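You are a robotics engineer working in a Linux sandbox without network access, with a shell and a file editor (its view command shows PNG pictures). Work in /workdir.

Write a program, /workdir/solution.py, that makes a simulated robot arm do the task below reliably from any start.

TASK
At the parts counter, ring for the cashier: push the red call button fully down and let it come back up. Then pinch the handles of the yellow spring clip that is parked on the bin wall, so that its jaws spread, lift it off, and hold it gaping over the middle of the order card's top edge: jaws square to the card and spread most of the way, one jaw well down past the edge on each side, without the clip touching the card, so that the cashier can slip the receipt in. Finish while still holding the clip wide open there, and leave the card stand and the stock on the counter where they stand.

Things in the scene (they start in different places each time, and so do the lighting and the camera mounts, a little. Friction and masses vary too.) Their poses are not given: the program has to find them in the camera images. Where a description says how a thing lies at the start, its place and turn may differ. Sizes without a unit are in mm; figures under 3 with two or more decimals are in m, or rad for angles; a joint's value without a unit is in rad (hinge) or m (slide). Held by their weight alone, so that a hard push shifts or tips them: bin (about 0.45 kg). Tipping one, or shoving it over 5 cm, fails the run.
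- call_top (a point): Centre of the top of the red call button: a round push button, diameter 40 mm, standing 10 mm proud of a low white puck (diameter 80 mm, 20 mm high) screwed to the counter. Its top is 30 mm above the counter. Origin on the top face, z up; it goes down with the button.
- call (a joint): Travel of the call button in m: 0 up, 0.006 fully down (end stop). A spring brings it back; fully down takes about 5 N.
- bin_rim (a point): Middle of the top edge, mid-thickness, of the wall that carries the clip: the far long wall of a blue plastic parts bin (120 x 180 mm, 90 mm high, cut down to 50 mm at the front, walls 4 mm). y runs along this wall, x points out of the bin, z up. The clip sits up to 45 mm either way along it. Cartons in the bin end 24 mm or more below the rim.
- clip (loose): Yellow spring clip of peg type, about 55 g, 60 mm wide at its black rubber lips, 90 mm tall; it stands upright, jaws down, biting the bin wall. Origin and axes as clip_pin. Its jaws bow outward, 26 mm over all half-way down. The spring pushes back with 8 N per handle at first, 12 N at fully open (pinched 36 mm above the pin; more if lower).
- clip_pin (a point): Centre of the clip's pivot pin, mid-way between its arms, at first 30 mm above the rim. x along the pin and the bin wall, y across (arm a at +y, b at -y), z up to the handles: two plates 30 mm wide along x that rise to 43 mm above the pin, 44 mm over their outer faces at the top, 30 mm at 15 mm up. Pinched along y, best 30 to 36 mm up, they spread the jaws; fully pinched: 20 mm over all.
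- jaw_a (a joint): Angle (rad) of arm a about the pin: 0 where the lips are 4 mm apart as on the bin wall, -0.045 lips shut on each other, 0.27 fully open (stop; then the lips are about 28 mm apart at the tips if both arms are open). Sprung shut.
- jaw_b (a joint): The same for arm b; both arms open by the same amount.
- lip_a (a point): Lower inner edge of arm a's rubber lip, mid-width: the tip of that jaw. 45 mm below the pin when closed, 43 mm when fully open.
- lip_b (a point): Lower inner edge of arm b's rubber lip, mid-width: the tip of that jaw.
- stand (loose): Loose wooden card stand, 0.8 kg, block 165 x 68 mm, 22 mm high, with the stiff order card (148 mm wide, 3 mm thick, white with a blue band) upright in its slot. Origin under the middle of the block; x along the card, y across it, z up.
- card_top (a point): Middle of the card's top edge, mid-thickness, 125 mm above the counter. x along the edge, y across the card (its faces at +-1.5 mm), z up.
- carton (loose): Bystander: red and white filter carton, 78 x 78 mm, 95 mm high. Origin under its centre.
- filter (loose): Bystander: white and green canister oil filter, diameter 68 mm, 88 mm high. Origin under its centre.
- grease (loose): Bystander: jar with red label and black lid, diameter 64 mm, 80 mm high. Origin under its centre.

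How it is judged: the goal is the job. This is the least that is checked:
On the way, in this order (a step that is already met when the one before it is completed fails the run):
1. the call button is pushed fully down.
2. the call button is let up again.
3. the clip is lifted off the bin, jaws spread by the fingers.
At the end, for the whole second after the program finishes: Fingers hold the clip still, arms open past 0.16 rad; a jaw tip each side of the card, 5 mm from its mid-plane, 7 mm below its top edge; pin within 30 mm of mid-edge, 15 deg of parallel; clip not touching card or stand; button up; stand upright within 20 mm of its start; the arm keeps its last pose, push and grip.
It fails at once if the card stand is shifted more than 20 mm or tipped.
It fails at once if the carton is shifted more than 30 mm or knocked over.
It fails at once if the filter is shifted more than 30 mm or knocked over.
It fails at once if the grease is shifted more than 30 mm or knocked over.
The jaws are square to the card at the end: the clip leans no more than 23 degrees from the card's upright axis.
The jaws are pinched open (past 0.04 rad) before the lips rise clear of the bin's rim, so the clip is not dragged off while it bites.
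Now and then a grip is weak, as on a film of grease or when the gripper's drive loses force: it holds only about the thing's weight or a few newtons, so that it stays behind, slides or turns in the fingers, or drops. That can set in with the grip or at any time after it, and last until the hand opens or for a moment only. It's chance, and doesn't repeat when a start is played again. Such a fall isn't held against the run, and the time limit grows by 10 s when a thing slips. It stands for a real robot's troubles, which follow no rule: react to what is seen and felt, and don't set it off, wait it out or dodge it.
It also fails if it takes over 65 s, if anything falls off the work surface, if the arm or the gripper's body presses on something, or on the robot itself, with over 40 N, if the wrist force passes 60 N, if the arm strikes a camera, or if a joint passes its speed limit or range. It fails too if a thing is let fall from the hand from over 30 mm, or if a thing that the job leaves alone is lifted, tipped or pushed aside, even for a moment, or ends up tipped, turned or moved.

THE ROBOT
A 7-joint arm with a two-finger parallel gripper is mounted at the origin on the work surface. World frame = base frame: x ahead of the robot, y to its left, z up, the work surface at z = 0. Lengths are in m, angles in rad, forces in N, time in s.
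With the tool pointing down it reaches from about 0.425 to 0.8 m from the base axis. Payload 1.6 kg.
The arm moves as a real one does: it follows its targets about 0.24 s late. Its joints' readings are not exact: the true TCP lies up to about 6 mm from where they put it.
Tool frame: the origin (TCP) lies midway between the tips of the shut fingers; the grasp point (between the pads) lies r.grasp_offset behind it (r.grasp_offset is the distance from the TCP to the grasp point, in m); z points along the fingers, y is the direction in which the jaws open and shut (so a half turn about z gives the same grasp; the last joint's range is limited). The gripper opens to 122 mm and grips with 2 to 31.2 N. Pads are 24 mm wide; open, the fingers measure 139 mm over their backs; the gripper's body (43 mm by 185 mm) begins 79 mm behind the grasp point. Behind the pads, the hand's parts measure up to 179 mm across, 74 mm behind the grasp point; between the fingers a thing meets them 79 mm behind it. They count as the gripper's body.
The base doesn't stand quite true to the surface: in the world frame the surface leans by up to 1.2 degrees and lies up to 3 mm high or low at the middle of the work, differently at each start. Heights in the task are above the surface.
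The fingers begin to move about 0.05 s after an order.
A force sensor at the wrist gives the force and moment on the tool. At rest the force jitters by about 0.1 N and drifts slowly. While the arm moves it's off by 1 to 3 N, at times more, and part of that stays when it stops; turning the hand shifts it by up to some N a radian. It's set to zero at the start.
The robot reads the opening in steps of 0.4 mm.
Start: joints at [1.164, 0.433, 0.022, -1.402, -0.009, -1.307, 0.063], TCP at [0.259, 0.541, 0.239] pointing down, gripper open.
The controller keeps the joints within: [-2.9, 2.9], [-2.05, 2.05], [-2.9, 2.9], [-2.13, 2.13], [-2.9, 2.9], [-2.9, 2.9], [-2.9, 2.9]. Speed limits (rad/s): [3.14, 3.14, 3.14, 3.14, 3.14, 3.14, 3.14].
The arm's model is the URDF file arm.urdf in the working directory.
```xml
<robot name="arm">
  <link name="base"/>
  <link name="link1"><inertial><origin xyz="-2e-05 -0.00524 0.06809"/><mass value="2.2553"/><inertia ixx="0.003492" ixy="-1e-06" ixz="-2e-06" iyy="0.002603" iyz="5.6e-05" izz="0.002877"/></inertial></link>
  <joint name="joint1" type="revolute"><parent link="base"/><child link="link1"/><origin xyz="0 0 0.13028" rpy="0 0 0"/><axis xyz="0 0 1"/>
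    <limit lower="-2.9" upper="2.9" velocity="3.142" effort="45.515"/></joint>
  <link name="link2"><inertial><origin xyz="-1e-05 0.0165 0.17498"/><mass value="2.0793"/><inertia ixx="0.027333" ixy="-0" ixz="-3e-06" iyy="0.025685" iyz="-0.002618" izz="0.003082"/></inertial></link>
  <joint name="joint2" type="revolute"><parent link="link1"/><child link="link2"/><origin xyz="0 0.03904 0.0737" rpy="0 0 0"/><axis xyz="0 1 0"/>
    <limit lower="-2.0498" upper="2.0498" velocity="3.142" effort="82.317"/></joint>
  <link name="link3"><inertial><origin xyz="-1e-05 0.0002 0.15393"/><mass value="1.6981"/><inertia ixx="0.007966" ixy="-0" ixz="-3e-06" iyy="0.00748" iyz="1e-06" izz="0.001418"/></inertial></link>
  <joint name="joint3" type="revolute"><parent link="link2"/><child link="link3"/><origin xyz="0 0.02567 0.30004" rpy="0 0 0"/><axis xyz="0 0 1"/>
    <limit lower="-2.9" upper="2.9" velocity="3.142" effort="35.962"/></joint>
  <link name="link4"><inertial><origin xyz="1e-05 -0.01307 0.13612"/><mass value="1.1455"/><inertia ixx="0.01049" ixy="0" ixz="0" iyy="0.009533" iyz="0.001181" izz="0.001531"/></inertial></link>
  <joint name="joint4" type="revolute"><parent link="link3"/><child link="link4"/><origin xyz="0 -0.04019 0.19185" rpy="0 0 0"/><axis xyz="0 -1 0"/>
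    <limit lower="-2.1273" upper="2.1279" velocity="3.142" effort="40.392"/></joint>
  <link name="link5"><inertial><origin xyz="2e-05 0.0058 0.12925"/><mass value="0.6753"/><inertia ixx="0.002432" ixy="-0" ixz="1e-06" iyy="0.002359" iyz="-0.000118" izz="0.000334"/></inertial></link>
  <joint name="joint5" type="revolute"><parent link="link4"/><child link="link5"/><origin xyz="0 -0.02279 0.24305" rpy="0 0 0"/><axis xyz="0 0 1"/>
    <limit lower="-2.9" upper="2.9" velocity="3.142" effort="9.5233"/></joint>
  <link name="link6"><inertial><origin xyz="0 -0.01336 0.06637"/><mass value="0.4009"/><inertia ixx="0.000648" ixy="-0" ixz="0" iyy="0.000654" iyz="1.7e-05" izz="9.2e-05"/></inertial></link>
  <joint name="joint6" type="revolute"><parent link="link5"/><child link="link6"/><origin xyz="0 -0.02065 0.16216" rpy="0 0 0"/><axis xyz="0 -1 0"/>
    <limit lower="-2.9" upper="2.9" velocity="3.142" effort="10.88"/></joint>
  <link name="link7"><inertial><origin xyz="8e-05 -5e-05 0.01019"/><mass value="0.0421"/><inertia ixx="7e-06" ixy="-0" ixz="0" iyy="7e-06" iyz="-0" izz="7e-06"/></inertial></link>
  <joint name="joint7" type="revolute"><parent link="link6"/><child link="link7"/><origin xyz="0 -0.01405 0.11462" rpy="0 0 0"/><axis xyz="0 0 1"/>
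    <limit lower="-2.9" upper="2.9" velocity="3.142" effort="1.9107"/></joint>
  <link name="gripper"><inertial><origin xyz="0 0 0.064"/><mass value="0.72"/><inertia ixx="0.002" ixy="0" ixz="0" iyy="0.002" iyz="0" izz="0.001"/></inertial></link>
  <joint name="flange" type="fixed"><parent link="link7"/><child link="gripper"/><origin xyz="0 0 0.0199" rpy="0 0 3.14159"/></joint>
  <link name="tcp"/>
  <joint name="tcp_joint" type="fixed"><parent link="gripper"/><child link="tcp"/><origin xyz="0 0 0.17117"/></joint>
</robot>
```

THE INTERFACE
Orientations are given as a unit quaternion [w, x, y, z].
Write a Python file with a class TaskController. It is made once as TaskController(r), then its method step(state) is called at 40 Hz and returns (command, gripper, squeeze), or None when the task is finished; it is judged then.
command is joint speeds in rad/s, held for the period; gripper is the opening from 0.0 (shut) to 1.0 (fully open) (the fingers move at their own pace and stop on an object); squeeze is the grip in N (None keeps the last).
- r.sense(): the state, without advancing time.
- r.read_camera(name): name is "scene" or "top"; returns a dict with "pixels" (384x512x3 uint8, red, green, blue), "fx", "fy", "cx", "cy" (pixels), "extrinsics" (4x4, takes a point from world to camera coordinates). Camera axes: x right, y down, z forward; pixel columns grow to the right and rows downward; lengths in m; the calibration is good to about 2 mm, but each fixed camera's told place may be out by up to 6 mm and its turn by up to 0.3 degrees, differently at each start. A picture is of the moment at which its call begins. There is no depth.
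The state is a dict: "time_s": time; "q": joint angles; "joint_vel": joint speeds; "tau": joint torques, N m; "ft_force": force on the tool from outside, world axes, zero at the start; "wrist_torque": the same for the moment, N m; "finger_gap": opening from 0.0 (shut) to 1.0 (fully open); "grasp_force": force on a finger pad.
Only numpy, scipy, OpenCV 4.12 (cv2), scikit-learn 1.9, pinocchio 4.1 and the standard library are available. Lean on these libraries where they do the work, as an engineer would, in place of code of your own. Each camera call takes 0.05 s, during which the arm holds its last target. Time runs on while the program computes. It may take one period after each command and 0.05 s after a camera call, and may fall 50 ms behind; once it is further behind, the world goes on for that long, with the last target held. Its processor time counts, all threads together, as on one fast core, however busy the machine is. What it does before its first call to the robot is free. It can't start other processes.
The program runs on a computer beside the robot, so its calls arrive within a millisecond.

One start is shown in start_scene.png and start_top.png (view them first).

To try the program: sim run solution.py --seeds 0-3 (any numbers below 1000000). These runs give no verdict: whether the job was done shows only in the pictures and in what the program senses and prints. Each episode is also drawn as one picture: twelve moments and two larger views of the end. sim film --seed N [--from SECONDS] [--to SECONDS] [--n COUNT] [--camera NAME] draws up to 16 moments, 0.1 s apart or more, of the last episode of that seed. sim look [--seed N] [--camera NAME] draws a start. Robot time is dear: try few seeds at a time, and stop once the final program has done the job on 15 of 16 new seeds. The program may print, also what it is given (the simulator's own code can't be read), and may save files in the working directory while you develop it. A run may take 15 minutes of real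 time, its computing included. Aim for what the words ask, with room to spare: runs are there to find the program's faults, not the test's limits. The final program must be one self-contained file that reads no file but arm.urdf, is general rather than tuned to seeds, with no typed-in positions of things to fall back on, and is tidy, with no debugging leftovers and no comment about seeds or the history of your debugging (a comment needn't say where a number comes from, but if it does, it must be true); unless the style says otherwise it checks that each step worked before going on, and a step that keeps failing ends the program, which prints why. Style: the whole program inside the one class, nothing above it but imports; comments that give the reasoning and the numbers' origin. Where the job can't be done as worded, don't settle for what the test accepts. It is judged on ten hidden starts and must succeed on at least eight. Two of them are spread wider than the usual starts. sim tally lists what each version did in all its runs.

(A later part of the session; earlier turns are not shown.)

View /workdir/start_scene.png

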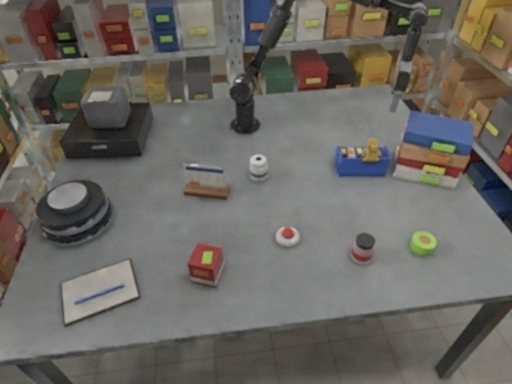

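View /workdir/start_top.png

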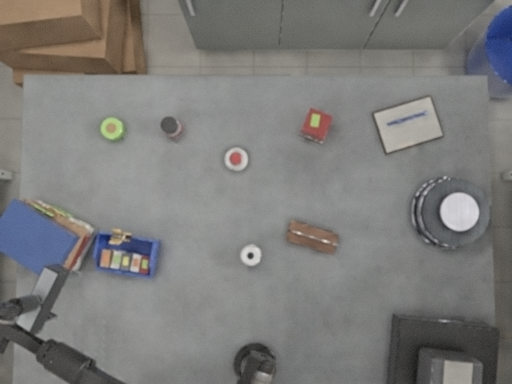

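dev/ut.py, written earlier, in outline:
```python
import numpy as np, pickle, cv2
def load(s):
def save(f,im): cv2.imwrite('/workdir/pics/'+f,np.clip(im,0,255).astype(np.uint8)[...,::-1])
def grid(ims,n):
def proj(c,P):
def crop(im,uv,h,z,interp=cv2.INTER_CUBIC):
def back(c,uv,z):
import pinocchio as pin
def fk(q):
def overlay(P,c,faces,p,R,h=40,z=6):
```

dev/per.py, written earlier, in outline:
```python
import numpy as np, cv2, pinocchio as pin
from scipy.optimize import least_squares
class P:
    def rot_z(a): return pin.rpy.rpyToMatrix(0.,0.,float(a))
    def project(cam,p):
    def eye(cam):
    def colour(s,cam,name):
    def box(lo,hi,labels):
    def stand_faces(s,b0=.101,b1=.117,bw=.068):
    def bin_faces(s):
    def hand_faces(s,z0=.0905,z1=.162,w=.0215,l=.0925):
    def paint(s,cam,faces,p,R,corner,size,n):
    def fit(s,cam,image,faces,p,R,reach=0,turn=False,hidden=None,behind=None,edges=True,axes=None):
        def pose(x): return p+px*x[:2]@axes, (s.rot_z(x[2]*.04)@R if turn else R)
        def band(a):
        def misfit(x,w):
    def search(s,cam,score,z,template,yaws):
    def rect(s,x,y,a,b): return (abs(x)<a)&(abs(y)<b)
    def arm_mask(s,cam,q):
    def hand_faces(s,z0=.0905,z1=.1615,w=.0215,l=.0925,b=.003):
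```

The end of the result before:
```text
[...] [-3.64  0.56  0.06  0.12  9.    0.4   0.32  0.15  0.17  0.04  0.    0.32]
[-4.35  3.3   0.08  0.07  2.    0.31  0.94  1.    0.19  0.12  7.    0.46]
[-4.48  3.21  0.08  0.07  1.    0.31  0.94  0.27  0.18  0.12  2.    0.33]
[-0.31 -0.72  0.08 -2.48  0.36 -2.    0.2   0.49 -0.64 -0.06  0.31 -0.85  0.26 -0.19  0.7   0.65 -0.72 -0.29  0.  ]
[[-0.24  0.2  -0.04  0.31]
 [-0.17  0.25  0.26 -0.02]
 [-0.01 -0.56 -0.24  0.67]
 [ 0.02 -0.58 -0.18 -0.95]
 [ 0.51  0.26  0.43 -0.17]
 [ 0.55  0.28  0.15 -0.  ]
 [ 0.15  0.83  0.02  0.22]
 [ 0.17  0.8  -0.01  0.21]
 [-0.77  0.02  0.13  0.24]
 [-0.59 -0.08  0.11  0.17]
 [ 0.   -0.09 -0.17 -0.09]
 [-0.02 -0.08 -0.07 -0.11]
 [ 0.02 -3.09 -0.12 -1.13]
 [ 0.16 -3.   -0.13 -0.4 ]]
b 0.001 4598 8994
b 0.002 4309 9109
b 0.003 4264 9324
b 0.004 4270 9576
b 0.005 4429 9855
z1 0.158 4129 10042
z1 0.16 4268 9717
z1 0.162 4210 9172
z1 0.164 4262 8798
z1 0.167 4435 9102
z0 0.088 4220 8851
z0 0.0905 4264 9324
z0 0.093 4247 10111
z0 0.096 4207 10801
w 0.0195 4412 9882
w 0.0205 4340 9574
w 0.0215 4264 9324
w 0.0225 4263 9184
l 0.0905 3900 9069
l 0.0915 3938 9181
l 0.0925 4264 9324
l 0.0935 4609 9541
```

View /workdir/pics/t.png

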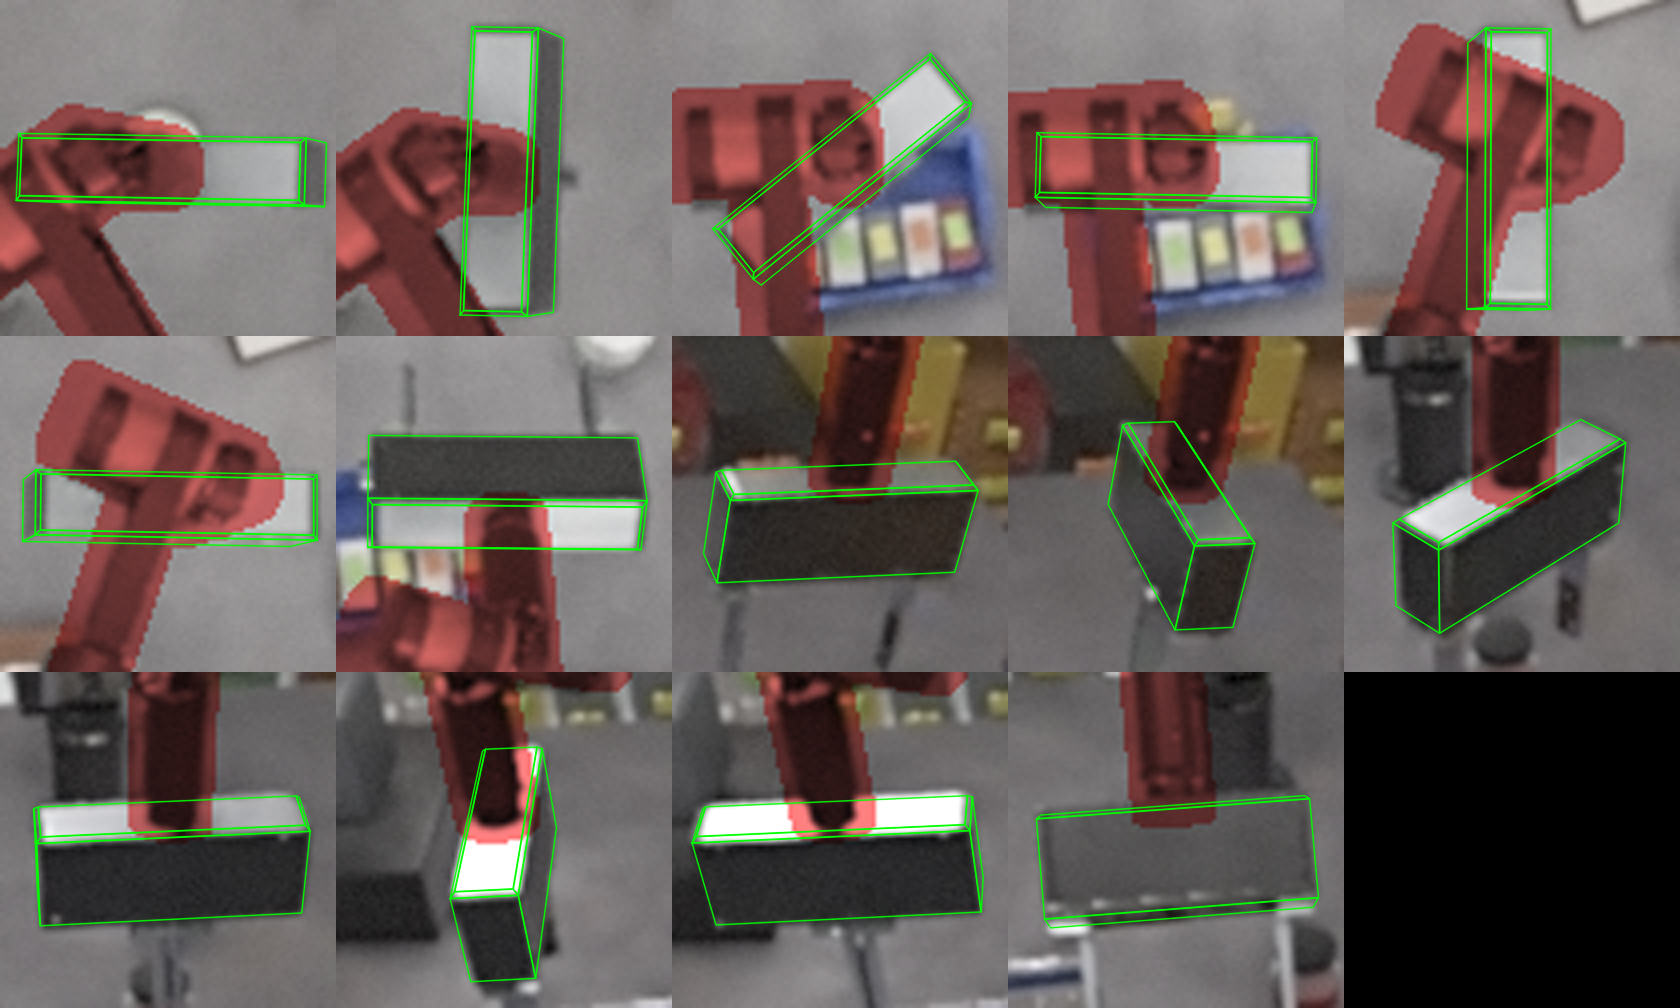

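```bash
cd /workdir/dev; cat > t3.py <<'E'
from ut import *; from per import P
p=P()
sh,log=pickle.load(open('../data/explore.pkl','rb'))
ims=[]
for i,n,d in ((13,'scene',(.9,.3)),(14,'scene',(.9,.3)),(8,'scene',(.75,-.45)),(13,'top',(-4.4,0)),(14,'top',(-4.4,0)),(12,'scene',(.3,.1))):
    s=sh[i];c=dict(s[n]);c['cx']+=d[0];c['cy']+=d[1];x,R=fk(s['st']['q']);uv0=proj(c,x-R[:,2]*.085).round();h=40;z=8
    im=crop(c['pixels'],uv0,h,z).copy()
    sx=np.sign((p.eye(c)-x)@R[:,0])
    for k,w in ((0,.012),(.0855,.012),(.0905,.0215),(.1,.0215),(.1615,.0215),(.1712,.0215)):
        uv=proj(c,np.array([[sx*w,-.1,-k],[sx*w,.03,-k]])@R.T+x)
        cv2.polylines(im,[np.round(((uv-uv0+h+.5)*z-.5)*16).astype(np.int32)],False,(255,0,0),1,cv2.LINE_AA,4)
    ims.append(im*1.4)
save('t.png',grid(ims,3))
E
python t3.py
```

View /workdir/pics/t.png

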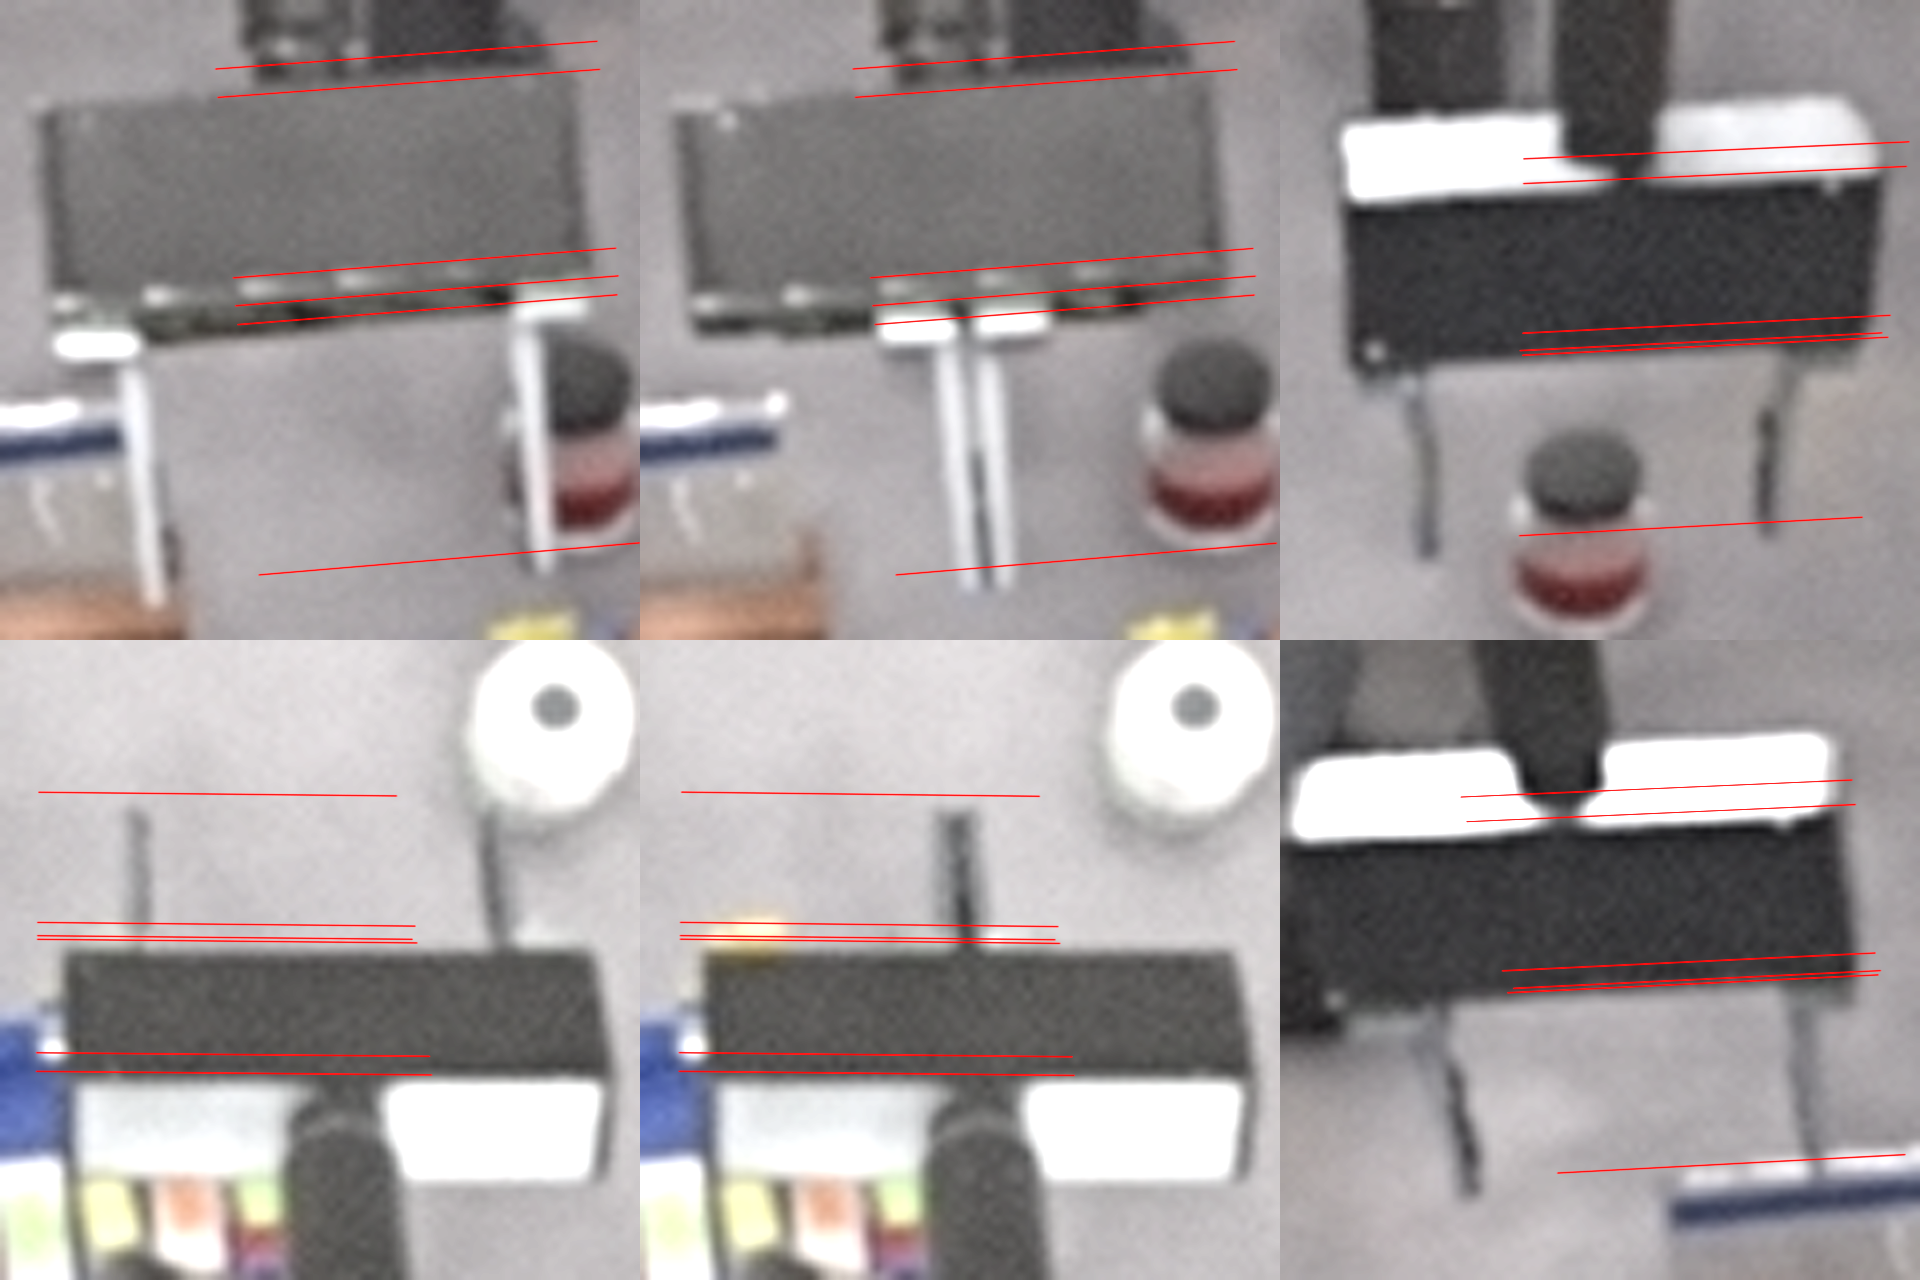

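```bash
cd /workdir; cat > solution.py <<'E'
import cv2
import numpy as np
import pinocchio as pin
from scipy.optimize import least_squares


class TaskController:
    class Stop(Exception):
        pass

    class Slip(Exception):
        pass

    DT = 0.025
    STROKE = 0.122
    Q_MAX = np.array([2.9, 2.05, 2.9, 2.13, 2.9, 2.9, 2.9]) - 0.005
    CAMERAS = ("top", "scene")
    UP = np.array([0.0, 0.0, 1.0])
    FLIP = np.diag([1.0, -1.0, -1.0])
    TRAVEL_Z = 0.24
    SQUEEZE = 28.0
    HUES = {"red": (0, 18, 0.16), "brown": (33, 22, 0.09),
            "yellow": (80, 20, 0.13), "blue": (-108, 35, 0.14)}
    HAND_MARK = np.array([0.0, 0.0, -0.145])
    HEIGHT = {"button": 0.026, "bin": 0.05, "clip": 0.12, "stand": 0.08}
    PRIOR = np.r_[[0.003] * 3, [0.0035] * 3, [0.003] * 3, [0.0035] * 3,
                  [0.003] * 7, 0.002, 0.01, 0.01]

    def __init__(self, r):
        cv2.setNumThreads(1)
        self.r = r
        self.model = pin.buildModelFromUrdf("arm.urdf")
        self.data = self.model.createData()
        self.tcp = self.model.getFrameId("tcp")
        self.errors = np.zeros(len(self.PRIOR))
        self.places, self.yaws = {}, {}
        self.thing_sightings, self.hand_sightings = {}, []
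        self.button_touch = None
        self.state = r.sense()
        self.target = self.state["q"].copy()
        self.slack = np.zeros(7)
        self.opening = 1.0
        self.holding = False
        self.job = self.run()

    def step(self, state):
        self.state = state
        try:
            q = next(self.job)
        except StopIteration:
            return None
        except self.Stop as why:
            print("Stopped:", why)
            return None
        speed = np.clip((q - self.target) / self.DT, -2.2, 2.2)
        self.target = self.target + speed * self.DT
        return speed, self.opening / self.STROKE if self.opening < self.STROKE else 1.0, self.SQUEEZE

    # ------------------------------------------------------------------ job

    def run(self):
        self.survey()
        yield from self.ring()
        yield from self.pick()
        yield from self.present()

    def ring(self):
        self.opening = 0.0
        top = self.thing("button", 0.03)
        R = self.down(self.button_yaw(top))
        yield from self.travel(top + [0, 0, 0.16], R)
        yield from self.sight_hand()
        top = self.thing("button", 0.03)
        yield from self.move(top + [0, 0, 0.012], R)
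        yield from self.settle(top + [0, 0, 0.012], R, 0.003)
        zero = yield from self.mean_force()
        p, first = top + [0, 0, 0.012], None
        while p[2] > top[2] - 0.022:
            push = self.state["ft_force"][2] - zero[2]
            if push < 1.0:
                first = None
            elif first is None:
                first = self.pose()[0][2]
            if push > 11:
                break
            p = p - self.UP * self.DT * (0.01 if first is None else 0.005)
            yield self.aim(p, R)
        else:
            raise self.Stop("no button")
        self.button_touch = self.state["q"].copy()
        print("press", first - self.pose()[0][2], self.pose()[0] - top)
        yield from self.wait(0.15)
        yield from self.move(top + [0, 0, 0.2], R)
        self.calibrate()

    def button_yaw(self, top):
        line = np.linspace(-1, 1, 15)[:, None]
        tall = np.vstack([self.thing("stand", 0) + 0.074 * line * self.rot_z(self.yaws["stand"])[:, 0],
                          self.thing("clip", 0) + 0.03 * line * self.rot_z(self.yaws["clip"])[:, 0],
                          self.thing("clip", 0) + 0.03 * line * self.rot_z(self.yaws["clip"])[:, 1]])
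        bearing = np.arctan2(top[1], top[0])

        def merit(turn):
            local = np.abs((tall - top) @ self.rot_z(bearing + turn))[:, :2]
            room = np.linalg.norm(np.maximum(local - [0.0215, 0.0925], 0), axis=1).min()
            return min(room, 0.05) - 0.005 * abs(turn - 0.9)
        return bearing + max(np.linspace(-np.pi / 2, np.pi / 2, 25), key=merit)

    def pick(self):
        self.opening = 0.075
        pivot = self.thing("clip", 0.12)
        R = self.down(self.nearest_yaw(self.yaws["clip"], pivot))
        yield from self.travel(pivot + [0, 0, 0.075], R)
        yield from self.sight_hand()
        grip = self.thing("clip", 0.12 + 0.033 - self.r.grasp_offset)
        yield from self.move(grip, R, speed=0.1)
        yield from self.settle(grip, R)
        for self.opening in np.linspace(0.06, 0.0, 40):
            yield self.target
        yield from self.wait(0.3)
        print("grip", self.gap(), self.state["grasp_force"])
        yield from self.move(grip + [0, 0, 0.09], R, speed=0.15)
        yield from self.sight_hand()
        self.sight_clip()

    def present(self):
        edge = self.thing("stand", 0.125)
        R = self.down(self.nearest_yaw(self.yaws["stand"], edge))
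        yield from self.travel(edge + [0, 0, 0.09], R)
        yield from self.sight_hand()
        self.sight_clip()
        edge = self.thing("stand", 0.125)
        yield from self.settle(edge + [0, 0, 0.085], R)
        yield from self.move(edge + [0, 0, 0.047], R, speed=0.06)
        yield from self.settle(edge + [0, 0, 0.047], R)
        yield from self.sight_hand()
        self.sight_clip()
        print("end", self.pose()[0] - self.thing("stand", 0.125), self.gap())

    def sight_clip(self):
        pass

    # --------------------------------------------------------------- motion

    @staticmethod
    def rot_z(angle):
        return pin.rpy.rpyToMatrix(0.0, 0.0, float(angle))

    def gap(self):
        return self.state["finger_gap"] * self.STROKE

    def forward(self, q):
        pin.framesForwardKinematics(self.model, self.data, q)
        frame = self.data.oMf[self.tcp]
        return frame.translation.copy(), frame.rotation.copy()

    def pose(self):
        return self.forward(self.state["q"] + self.errors[12:19])

    def aimed_pose(self):
        return self.forward(self.target + self.slack + self.errors[12:19])

    def aim(self, p, R, start=None):
        shift = self.slack + self.errors[12:19]
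        q = (self.target if start is None else start) + shift
        for _ in range(60):
            p0, R0 = self.forward(q)
            miss = np.r_[p - p0, pin.log3(R @ R0.T)]
            if np.abs(miss).max() < 1e-5:
                break
            J = pin.computeFrameJacobian(self.model, self.data, q, self.tcp, pin.LOCAL_WORLD_ALIGNED)
            J[:, 2] = 0
            dq = J.T @ np.linalg.solve(J @ J.T + 1e-5 * np.eye(6), miss)
            q = q + dq / max(1, np.abs(dq).max() / 0.3)
        if np.abs(miss).max() > 1e-3 or np.any(np.abs(q - shift) > self.Q_MAX):
            raise self.Stop(f"the arm cannot reach {p.round(3)}")
        return q - shift

    def down(self, yaw):
        return self.upright(yaw) @ self.FLIP

    def nearest_yaw(self, yaw, p):
        here, R = self.aimed_pose()
        now = (np.arctan2(R[1, 0], R[0, 0]) - np.arctan2(here[1], here[0]) + np.pi) % (2 * np.pi) - np.pi
        bearing = np.arctan2(p[1], p[0])
        options = (yaw - bearing) % np.pi - np.array([0, np.pi])
        return bearing + min(options[np.abs(options) < 2.5], key=lambda a: abs(a - now))

    def wait(self, seconds):
        for _ in range(round(seconds / self.DT)):
            yield self.target

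    def mean_force(self):
        samples = []
        for _ in range(6):
            yield self.target
            samples.append(self.state["ft_force"])
        return np.mean(samples, 0)

    def blend(self, seconds):
        u = np.linspace(0, 1, int(seconds / self.DT) + 2)[1:]
        return u ** 3 * (10 - 15 * u + 6 * u * u)

    def move(self, p, R, speed=0.3):
        p0, R0 = self.aimed_pose()
        turn = pin.log3(R @ R0.T)
        seconds = 0.3 + max(np.linalg.norm(p - p0) / speed, np.linalg.norm(turn))
        for s in self.blend(seconds):
            yield self.aim(p0 + s * (p - p0), pin.exp3(s * turn) @ R0)

    def travel(self, p, R):
        p0, R0 = self.aimed_pose()
        if p0[2] < self.TRAVEL_Z - 0.015:
            yield from self.move(np.r_[p0[:2], self.TRAVEL_Z], R0)
        q0 = self.target
        q1 = self.aim(np.r_[p[:2], self.TRAVEL_Z], R, start=self.seed(p, R))
        for s in self.blend(0.5 + np.max(np.abs(q1 - q0) / [0.8, 0.8, 0.8, 0.8, 1, 1, 1.1])):
            yield q0 + s * (q1 - q0)
        yield from self.move(p, R)

    def seed(self, p, R):
        bearing = np.arctan2(p[1], p[0])
        turn = (bearing - np.arctan2(R[1, 0], R[0, 0]) + np.pi) % (2 * np.pi) - np.pi
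        return np.array([bearing, 0.43, self.target[2], -1.4, 0, -1.3, turn])

    def rest(self):
        yield from self.wait(0.25)
        trail = []
        for _ in range(40):
            trail.append(self.pose()[0])
            if len(trail) > 5 and np.linalg.norm(trail[-1] - trail[-6]) < 0.0003:
                break
            yield self.target
        self.slack = self.state["q"] - self.target

    def settle(self, p, R, tolerance=0.001):
        for _ in range(4):
            yield from self.rest()
            if np.linalg.norm(self.pose()[0] - p) < tolerance:
                break
            yield from self.move(p, R, speed=0.05)

    # ---------------------------------------------------------- calibration

    def upright(self, yaw, errors=None):
        _, sx, sy = (self.errors if errors is None else errors)[19:]
        return pin.exp3(np.array([sy, -sx, 0.0])) @ self.rot_z(yaw)

    def on_counter(self, xy, height, errors):
        z, sx, sy = errors[19:]
        return np.r_[xy, z + sx * (xy[0] - 0.55) + sy * xy[1]] + height * np.array([-sx, -sy, 1])

    def thing(self, name, height):
        return self.on_counter(self.places[name], height, self.errors)

    def corrected(self, name, errors):
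        e = errors[6 * self.CAMERAS.index(name):]
        cam = self.told[name]
        return dict(cam, extrinsics=pin.SE3(pin.exp3(e[:3]), e[3:6]).homogeneous @ cam["extrinsics"])

    def calibrate(self):
        names, n = list(self.places), len(self.PRIOR)

        def unpack(x):
            return x[:n] * self.PRIOR, dict(zip(names, 0.01 * x[n:].reshape(-1, 2)))

        def residuals(x):
            errors, places = unpack(x)
            cams = {c: self.corrected(c, errors) for c in self.CAMERAS}
            out = []
            for (name, c), (uv, sigma) in self.thing_sightings.items():
                point = self.on_counter(places[name], self.HEIGHT[name], errors)
                out.append((self.project(cams[c], point) - uv) / sigma)
            for c, q, uv in self.hand_sightings:
                p, R = self.forward(q + errors[12:19])
                out.append((self.project(cams[c], p + R @ self.HAND_MARK) - uv) / 0.4)
            if self.button_touch is not None:
                z = self.forward(self.button_touch + errors[12:19])[0][2]
                out.append([(z - self.on_counter(places["button"], 0.024, errors)[2]) / 0.0007])
            wall = (places["clip"] - places["bin"]) @ self.rot_z(self.yaws["bin"])[:2, 0]
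            out.append([(wall - 0.058) / 0.0005])
            out = np.concatenate(out)
            return np.r_[out / (1 + out ** 2 / 2) ** 0.25, x[:n]]

        start = np.r_[self.errors / self.PRIOR, np.ravel([self.places[k] for k in names]) / 0.01]
        self.solution = least_squares(residuals, start, method="lm", ftol=1e-4)
        self.errors, self.places = unpack(self.solution.x)

    # --------------------------------------------------------------- vision

    def look(self, name, frames=1):
        shots = [self.r.read_camera(name) for _ in range(frames)]
        return dict(shots[0], image=np.mean([s["pixels"] for s in shots], 0, dtype=np.float32))

    def view(self, name):
        image = self.look(name)["image"]
        return dict(self.corrected(name, self.errors), image=image)

    @staticmethod
    def project(cam, points):
        E = cam["extrinsics"]
        c = points @ E[:3, :3].T + E[:3, 3]
        return c[..., :2] / c[..., 2:] * [cam["fx"], cam["fy"]] + [cam["cx"], cam["cy"]]

    def colour(self, cam, name):
        grey = np.median(cam["image"][120:280:4, 130:380:4].reshape(-1, 3), 0)
        r, g, b = np.moveaxis(cam["image"] * (grey.mean() / grey), 2, 0)
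        total = r + g + b + 30
        x, y = (r - g) / total, (g - b) / total
        hue, width, full = self.HUES[name]
        off = ((np.degrees(np.arctan2(y, x)) - hue + 180) % 360 - 180) / width
        return np.minimum(np.hypot(x, y) / full, 1) * np.exp(-np.square(off * off))

    @staticmethod
    def box(lo, hi, labels):
        faces = []
        for k, label in enumerate(labels):
            axis, high = divmod(k, 2)
            i, j = (axis + 1) % 3, (axis + 2) % 3
            quad = np.full((4, 3), float(hi[axis] if high else lo[axis]))
            quad[:, i] = lo[i], hi[i], hi[i], lo[i]
            quad[:, j] = lo[j], lo[j], hi[j], hi[j]
            faces.append((quad if high else quad[::-1], label))
        return faces

    @staticmethod
    def loft(rings):
        faces = [(rings[0][::-1], 1), (rings[-1], 1)]
        for a, b in zip(rings, rings[1:]):
            faces += [(np.array([a[i - 1], a[i], b[i], b[i - 1]]), 1) for i in range(len(a))]
        return faces

    @staticmethod
    def rectangle(x0, x1, y0, y1, z):
        return np.array([[x0, y0, z], [x1, y0, z], [x1, y1, z], [x0, y1, z]])

    def button_faces(self):
        t = np.linspace(0, 2 * np.pi, 16, endpoint=False)
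        return self.loft([np.c_[0.02 * np.cos(t), 0.02 * np.sin(t), 0 * t + z] for z in (-0.005, 0.004)])

    def stand_faces(self, b0=0.101, b1=0.117, bw=0.068):
        faces = self.box((-0.0825, -0.034, 0), (0.0825, 0.034, 0.022), (1, 1, 2, 2, 2, 3))
        faces += self.box((-0.074, -0.0015, 0.022), (0.074, 0.0015, 0.125), (4, 4, 5, 5, 5, 6))
        faces += self.box((-bw, -0.0016, b0), (bw, 0.0016, b1), [7] * 4)[2:]
        return [(quad - self.UP * self.HEIGHT["stand"], label) for quad, label in faces]

    def bin_faces(self, k=-0.02, lip=0.003, front=0.0):
        return self.loft([self.rectangle(-0.06, 0.06, -0.09, 0.09, -0.05),
                          self.rectangle(-0.06 - front, 0.06, -0.09, 0.09, 0),
                          self.rectangle(k, 0.06, -0.09 - lip, 0.09 + lip, 0.04)])

    CLIP = [[-45, 8, 4, 30], [-38, 9, 4, 27], [-22, 13, 4, 22], [0, 9, 9, 17], [15, 15, 4, 15], [43, 22, 4, 15]]

    def clip_faces(self, jaw):
        arm = self.loft([self.rectangle(-w, w, y - t, y, z) / 1000 for z, y, t, w in self.CLIP])
        swing = pin.rpy.rpyToMatrix(jaw, 0.0, 0.0)
        return [(quad @ (self.rot_z(a) @ swing).T, 1) for a in (0, np.pi) for quad, _ in arm]

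    def hand_faces(self, z0=0.096, z1=0.17, w=0.0215, l=0.0915, b=0.003, labels=(4, 5, 6, 7)):
        faces = self.box((-w, -l, b - z1), (w, l, -z0), (1, 1, 2, 2, 3, 3))
        outer = faces[4][0]
        inner = outer * [1 - b / w, 1 - b / l, 1] - [0, 0, b]
        faces[4] = (inner, 3)
        return faces + [(np.array([outer[i - 1], outer[i], inner[i], inner[i - 1]]), labels[i]) for i in range(4)]

    def paint(self, cam, faces, p, R, corner, size):
        labels = np.zeros((4 * size[1], 4 * size[0]), np.uint8)
        uv = self.project(cam, np.vstack([quad for quad, _ in faces]) @ R.T + p)
        uv = np.round(((uv - corner + 0.5) * 4 - 0.5) * 16).astype(np.int32)
        at = 0
        for quad, label in faces:
            outline, at = uv[at:at + len(quad)], at + len(quad)
            if cv2.contourArea(outline, True) < 0:
                cv2.fillConvexPoly(labels, outline, label, cv2.LINE_8, 4)
        cover = np.dstack([cv2.resize(cv2.compare(labels, k + 1, cv2.CMP_EQ), size, interpolation=cv2.INTER_AREA)
                           for k in range(max(label for _, label in faces))])
        return np.atleast_3d(cv2.GaussianBlur(cover.astype(np.float32) / 255, (0, 0), 0.8))

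    def fit(self, cam, image, faces, p, R, reach=0, axis=None, slides=None, hidden=None, behind=None):
        corners = np.vstack([quad for quad, _ in faces])
        uv = self.project(cam, corners @ R.T + p)
        lo = np.clip(uv.min(0) - reach - 8, 0, np.subtract(image.shape[1::-1], 8)).astype(int)
        hi = np.clip(uv.max(0) + reach + 9, 8, image.shape[1::-1]).astype(int)
        window, size = np.s_[lo[1]:hi[1], lo[0]:hi[0]], tuple(hi - lo)
        picture, silhouette = np.atleast_3d(image[window]), image.ndim == 2
        keep = np.ones(size[0] * size[1], np.float32)
        if hidden is not None:
            keep[hidden[window].ravel() > 0] = 0
        E = cam["extrinsics"]
        pixel = (E[2, :3] @ p + E[2, 3]) / cam["fx"]
        slides = pixel * (E[:2, :3] if slides is None else slides)
        turn = np.zeros(3) if axis is None else axis * pixel / np.abs(corners).max()
        scale = 0.4 if silhouette else 8.0

        def pose(x):
            return p + x[:2] @ slides, pin.exp3(x[2] * turn) @ R

        def edges(a):
            return (a - np.atleast_3d(cv2.GaussianBlur(a, (0, 0), 2.5))).reshape(len(keep), -1)

        def misfit(x, weight):
            cover = self.paint(cam, faces, *pose(x), lo, size)
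            if silhouette:
                return (picture - 0.9 * cover).reshape(-1, 1)
            seen = picture if behind is None else picture - behind[window] * (1 - cover.sum(2, keepdims=True))
            A, y = edges(cover), edges(seen)
            weighted = A.T * weight ** 2
            return y - A @ np.linalg.solve(weighted @ A + 0.01 * np.eye(A.shape[1]), weighted @ y)

        def cost(x):
            return keep @ np.log1p((misfit(x, keep) ** 2).mean(1) / scale ** 2)

        grid = np.arange(-reach, reach + 0.1, 1.5)
        x = min((np.array([a, b, 0.0]) for a in grid for b in grid), key=cost)
        weight = keep
        for _ in range(10):
            r = misfit(x, weight)
            weight = keep / np.sqrt(1 + (r ** 2).mean(1) / scale ** 2)
            nudges = 0.3 * np.eye(3)[:2 if axis is None else 3]
            J = np.stack([((misfit(x + d, weight) - misfit(x - d, weight)) * weight[:, None]).ravel() / 0.6
                          for d in nudges], 1)
            dx = np.linalg.lstsq(J, -(misfit(x, weight) * weight[:, None]).ravel(), rcond=None)[0]
            x[:len(dx)] += np.clip(dx, -1.5, 1.5)
            if np.abs(dx).max() < 0.02:
                break
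        self.last_cost = cost(x)
        return pose(x)

    def search(self, cam, name, parts, yaws):
        cell = 0.005
        ground = np.moveaxis(np.mgrid[0.15:1.05:cell, -1:1:cell], 0, -1)
        radius = np.linalg.norm(ground, axis=2)
        patch = np.moveaxis(np.mgrid[-26:27, -26:27] * cell, 0, -1)
        plans = []
        for colour, z, _ in parts:
            uv = self.project(cam, np.dstack([ground, np.full(radius.shape, z)])).astype(np.float32)
            plans.append(cv2.remap(self.colour(cam, colour), uv, None, cv2.INTER_LINEAR))
        best = (0, None, None)
        for yaw in yaws:
            x, y = np.moveaxis(patch @ self.rot_z(yaw)[:2, :2], 2, 0)
            score = (radius > 0.3) & (radius < 0.9)
            for plan, (_, _, shape) in zip(plans, parts):
                inside, outside = shape(x, y)
                kernel = inside / inside.sum() - outside / outside.sum()
                score = score * np.maximum(cv2.filter2D(plan, -1, kernel.astype(np.float32)), 0)
            at = np.unravel_index(score.argmax(), score.shape)
            if score[at] > best[0]:
                best = (score[at], ground[at], yaw)
        print(name, best)
        if best[0] < 0.02:
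            raise self.Stop(f"the {name} is not to be seen")
        return best[1:]

    def survey(self):
        self.told = {c: self.look(c, 3) for c in self.CAMERAS}
        top = self.told["top"]

        def within(x, y, a, b):
            return (abs(x) < a) & (abs(y) < b)

        def disc(x, y):
            d = np.hypot(x, y)
            return d < 0.02, (d > 0.027) & (d < 0.05)

        def block(x, y):
            inside = within(x, y, 0.0825, 0.034)
            return inside, within(x, y, 0.1, 0.052) & ~inside

        def tray(x, y):
            return (within(x, y, 0.06, 0.09) & ~within(x + 0.023, y, 0.027, 0.08),
                    within(x, y, 0.08, 0.11) & ~within(x, y, 0.065, 0.095) | within(x + 0.023, y, 0.022, 0.075))

        def far_wall(x, y):
            return within(x - 0.058, y, 0.025, 0.07), within(x - 0.11, y, 0.01, 0.07)

        def locate(name, xy, yaw, faces, colour, sigma, axis=self.UP):
            p, R = np.r_[xy, self.HEIGHT[name]], self.rot_z(yaw)
            for c in self.CAMERAS:
                cam = self.told[c]
                image, hidden = self.colour(cam, colour), None
                if name == "stand":
                    image = np.dstack([cam["image"], 100 * image])
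                if name == "bin":
                    hidden = cv2.morphologyEx((image > 0.5).astype(np.uint8), cv2.MORPH_CLOSE, np.ones((17, 17))) & (image < 0.5)
                    hidden |= cv2.dilate((self.colour(cam, "yellow") > 0.4).astype(np.uint8), np.ones((3, 3)))
                found, turned = self.fit(cam, image, faces, p, R, 4.5 if c == "top" else 7.5, axis, hidden=hidden)
                self.thing_sightings[name, c] = (self.project(cam, found), sigma)
                self.drawn.append((cam, faces, found, turned))
                if c == "top":
                    p, R = found, turned
            self.places[name], self.yaws[name] = p[:2], np.arctan2(R[1, 0], R[0, 0])

        self.drawn = []
        turns = np.radians(np.arange(0, 360, 8))
        locate("button", *self.search(top, "button", [("red", 0.03, disc)], [0]),
               self.button_faces(), "red", 0.4, None)
        locate("stand", *self.search(top, "card stand", [("brown", 0.02, block)], turns[:23]),
               self.stand_faces(), "brown", 0.3)
        locate("bin", *self.search(top, "bin", [("blue", 0.06, tray), ("yellow", 0.12, far_wall)], turns),
               self.bin_faces(), "blue", 0.5)
        out, along = self.rot_z(self.yaws["bin"])[:2, :2].T
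        spots = self.places["bin"] + 0.058 * out + np.arange(-0.06, 0.061, 0.003)[:, None] * along
        yellow = cv2.GaussianBlur(self.colour(top, "yellow"), (0, 0), 4)
        uv = self.project(top, np.c_[spots, np.full(len(spots), 0.125)]).round().astype(int)
        locate("clip", spots[yellow[uv[:, 1], uv[:, 0]].argmax()], self.yaws["bin"] + np.pi / 2,
               self.clip_faces(0.0), "yellow", 0.5, None)
        self.calibrate()

    def arm_mask(self, cam, q, shift):
        self.forward(q)
        j5, j6, j7 = (self.data.oMi[k] for k in (5, 6, 7))
        x, y, z = np.eye(3)
        links = [(j7.act(0.02 * z), j7.act(-0.135 * z), 0.022),
                 (j6.act(-0.02 * y), j6.act(0.09 * y), 0.027),
                 (j6.act(0.028 * y), j5.translation, 0.017)]
        mask = np.zeros(cam["image"].shape[:2], np.uint8)
        t = np.linspace(0, 2 * np.pi, 12)
        for a, b, radius in links:
            ring = radius * np.c_[np.cos(t), np.sin(t)] @ np.linalg.svd([b - a])[2][1:]
            uv = self.project(cam, np.vstack([a + ring, b + ring]) + shift)
            cv2.fillConvexPoly(mask, cv2.convexHull(uv.round().astype(np.int32)), 1)
        return cv2.dilate(mask, np.ones((5, 5), np.uint8))

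    def sight_hand(self):
        yield from self.rest()
        shots = [(c, self.r.sense()["q"], self.view(c)) for c in self.CAMERAS]
        reaches = (3,) if self.hand_sightings else (7.5, 1.5)
        for c, q, cam in shots:
            p, R = self.forward(q + self.errors[12:19])
            found = p
            for reach in reaches:
                hidden = self.arm_mask(cam, q + self.errors[12:19], found - p)
                found, _ = self.fit(cam, cam["image"], self.hand_faces(), found, R, reach,
                                    hidden=hidden, behind=self.told[c]["image"])
            self.hand_sightings.append((c, q, self.project(cam, found + R @ self.HAND_MARK)))
            print("hand", c, (self.project(cam, found) - self.project(cam, p)).round(2))
        self.calibrate()
E
cat > dev/t4.py <<'E'
import sys; sys.path.insert(0,'/workdir')
import os; os.chdir('/workdir')
from ut import *; from solution import TaskController as T; import time
np.set_printoptions(precision=2,suppress=True,linewidth=170)
class R:
    grasp_offset=.0115
    def __init__(s,d): s.d=d; s.k=0
    def sense(s): return dict(q=s.d['q'])
    def read_camera(s,n): s.k+=1; return s.d[n][s.k%len(s.d[n])]
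def make(s):
    t=T(R(load(s)[1])); t.survey(); return t
if __name__=='__main__':
  ims=[]
  for s in range(12):
    t0=time.time();t=make(s)
    print(s,time.time()-t0,t.solution.fun[:17],{k:round(float(np.linalg.norm(v)),3) for k,v in t.places.items()})
    ims+=[overlay(t,*d,*((32,3) if 2<=i<6 else (16,6))) for i,d in enumerate(t.drawn)]
  save('t.png',grid(ims[:48],8));save('t2.png',grid(ims[48:],8))
E
cd dev; OMP_NUM_THREADS=1 python t4.py
```

View /workdir/pics/t.png

View /workdir/pics/t2.png

```text
Traceback (most recent call last):
  File "/workdir/dev/t4.py", line 15, in <module>
    t0=time.time();t=make(s)
                     ~~~~^^^
  File "/workdir/dev/t4.py", line 11, in make
    t=T(R(load(s)[1])); t.survey(); return t
  File "/workdir/solution.py", line 39, in __init__
    self.state = r.sense()
                 ~~~~~~~^^
  File "/workdir/dev/t4.py", line 8, in sense
    def sense(s): return dict(q=s.d['q'])
                                ~~~^^^^^
KeyError: 'q'
```

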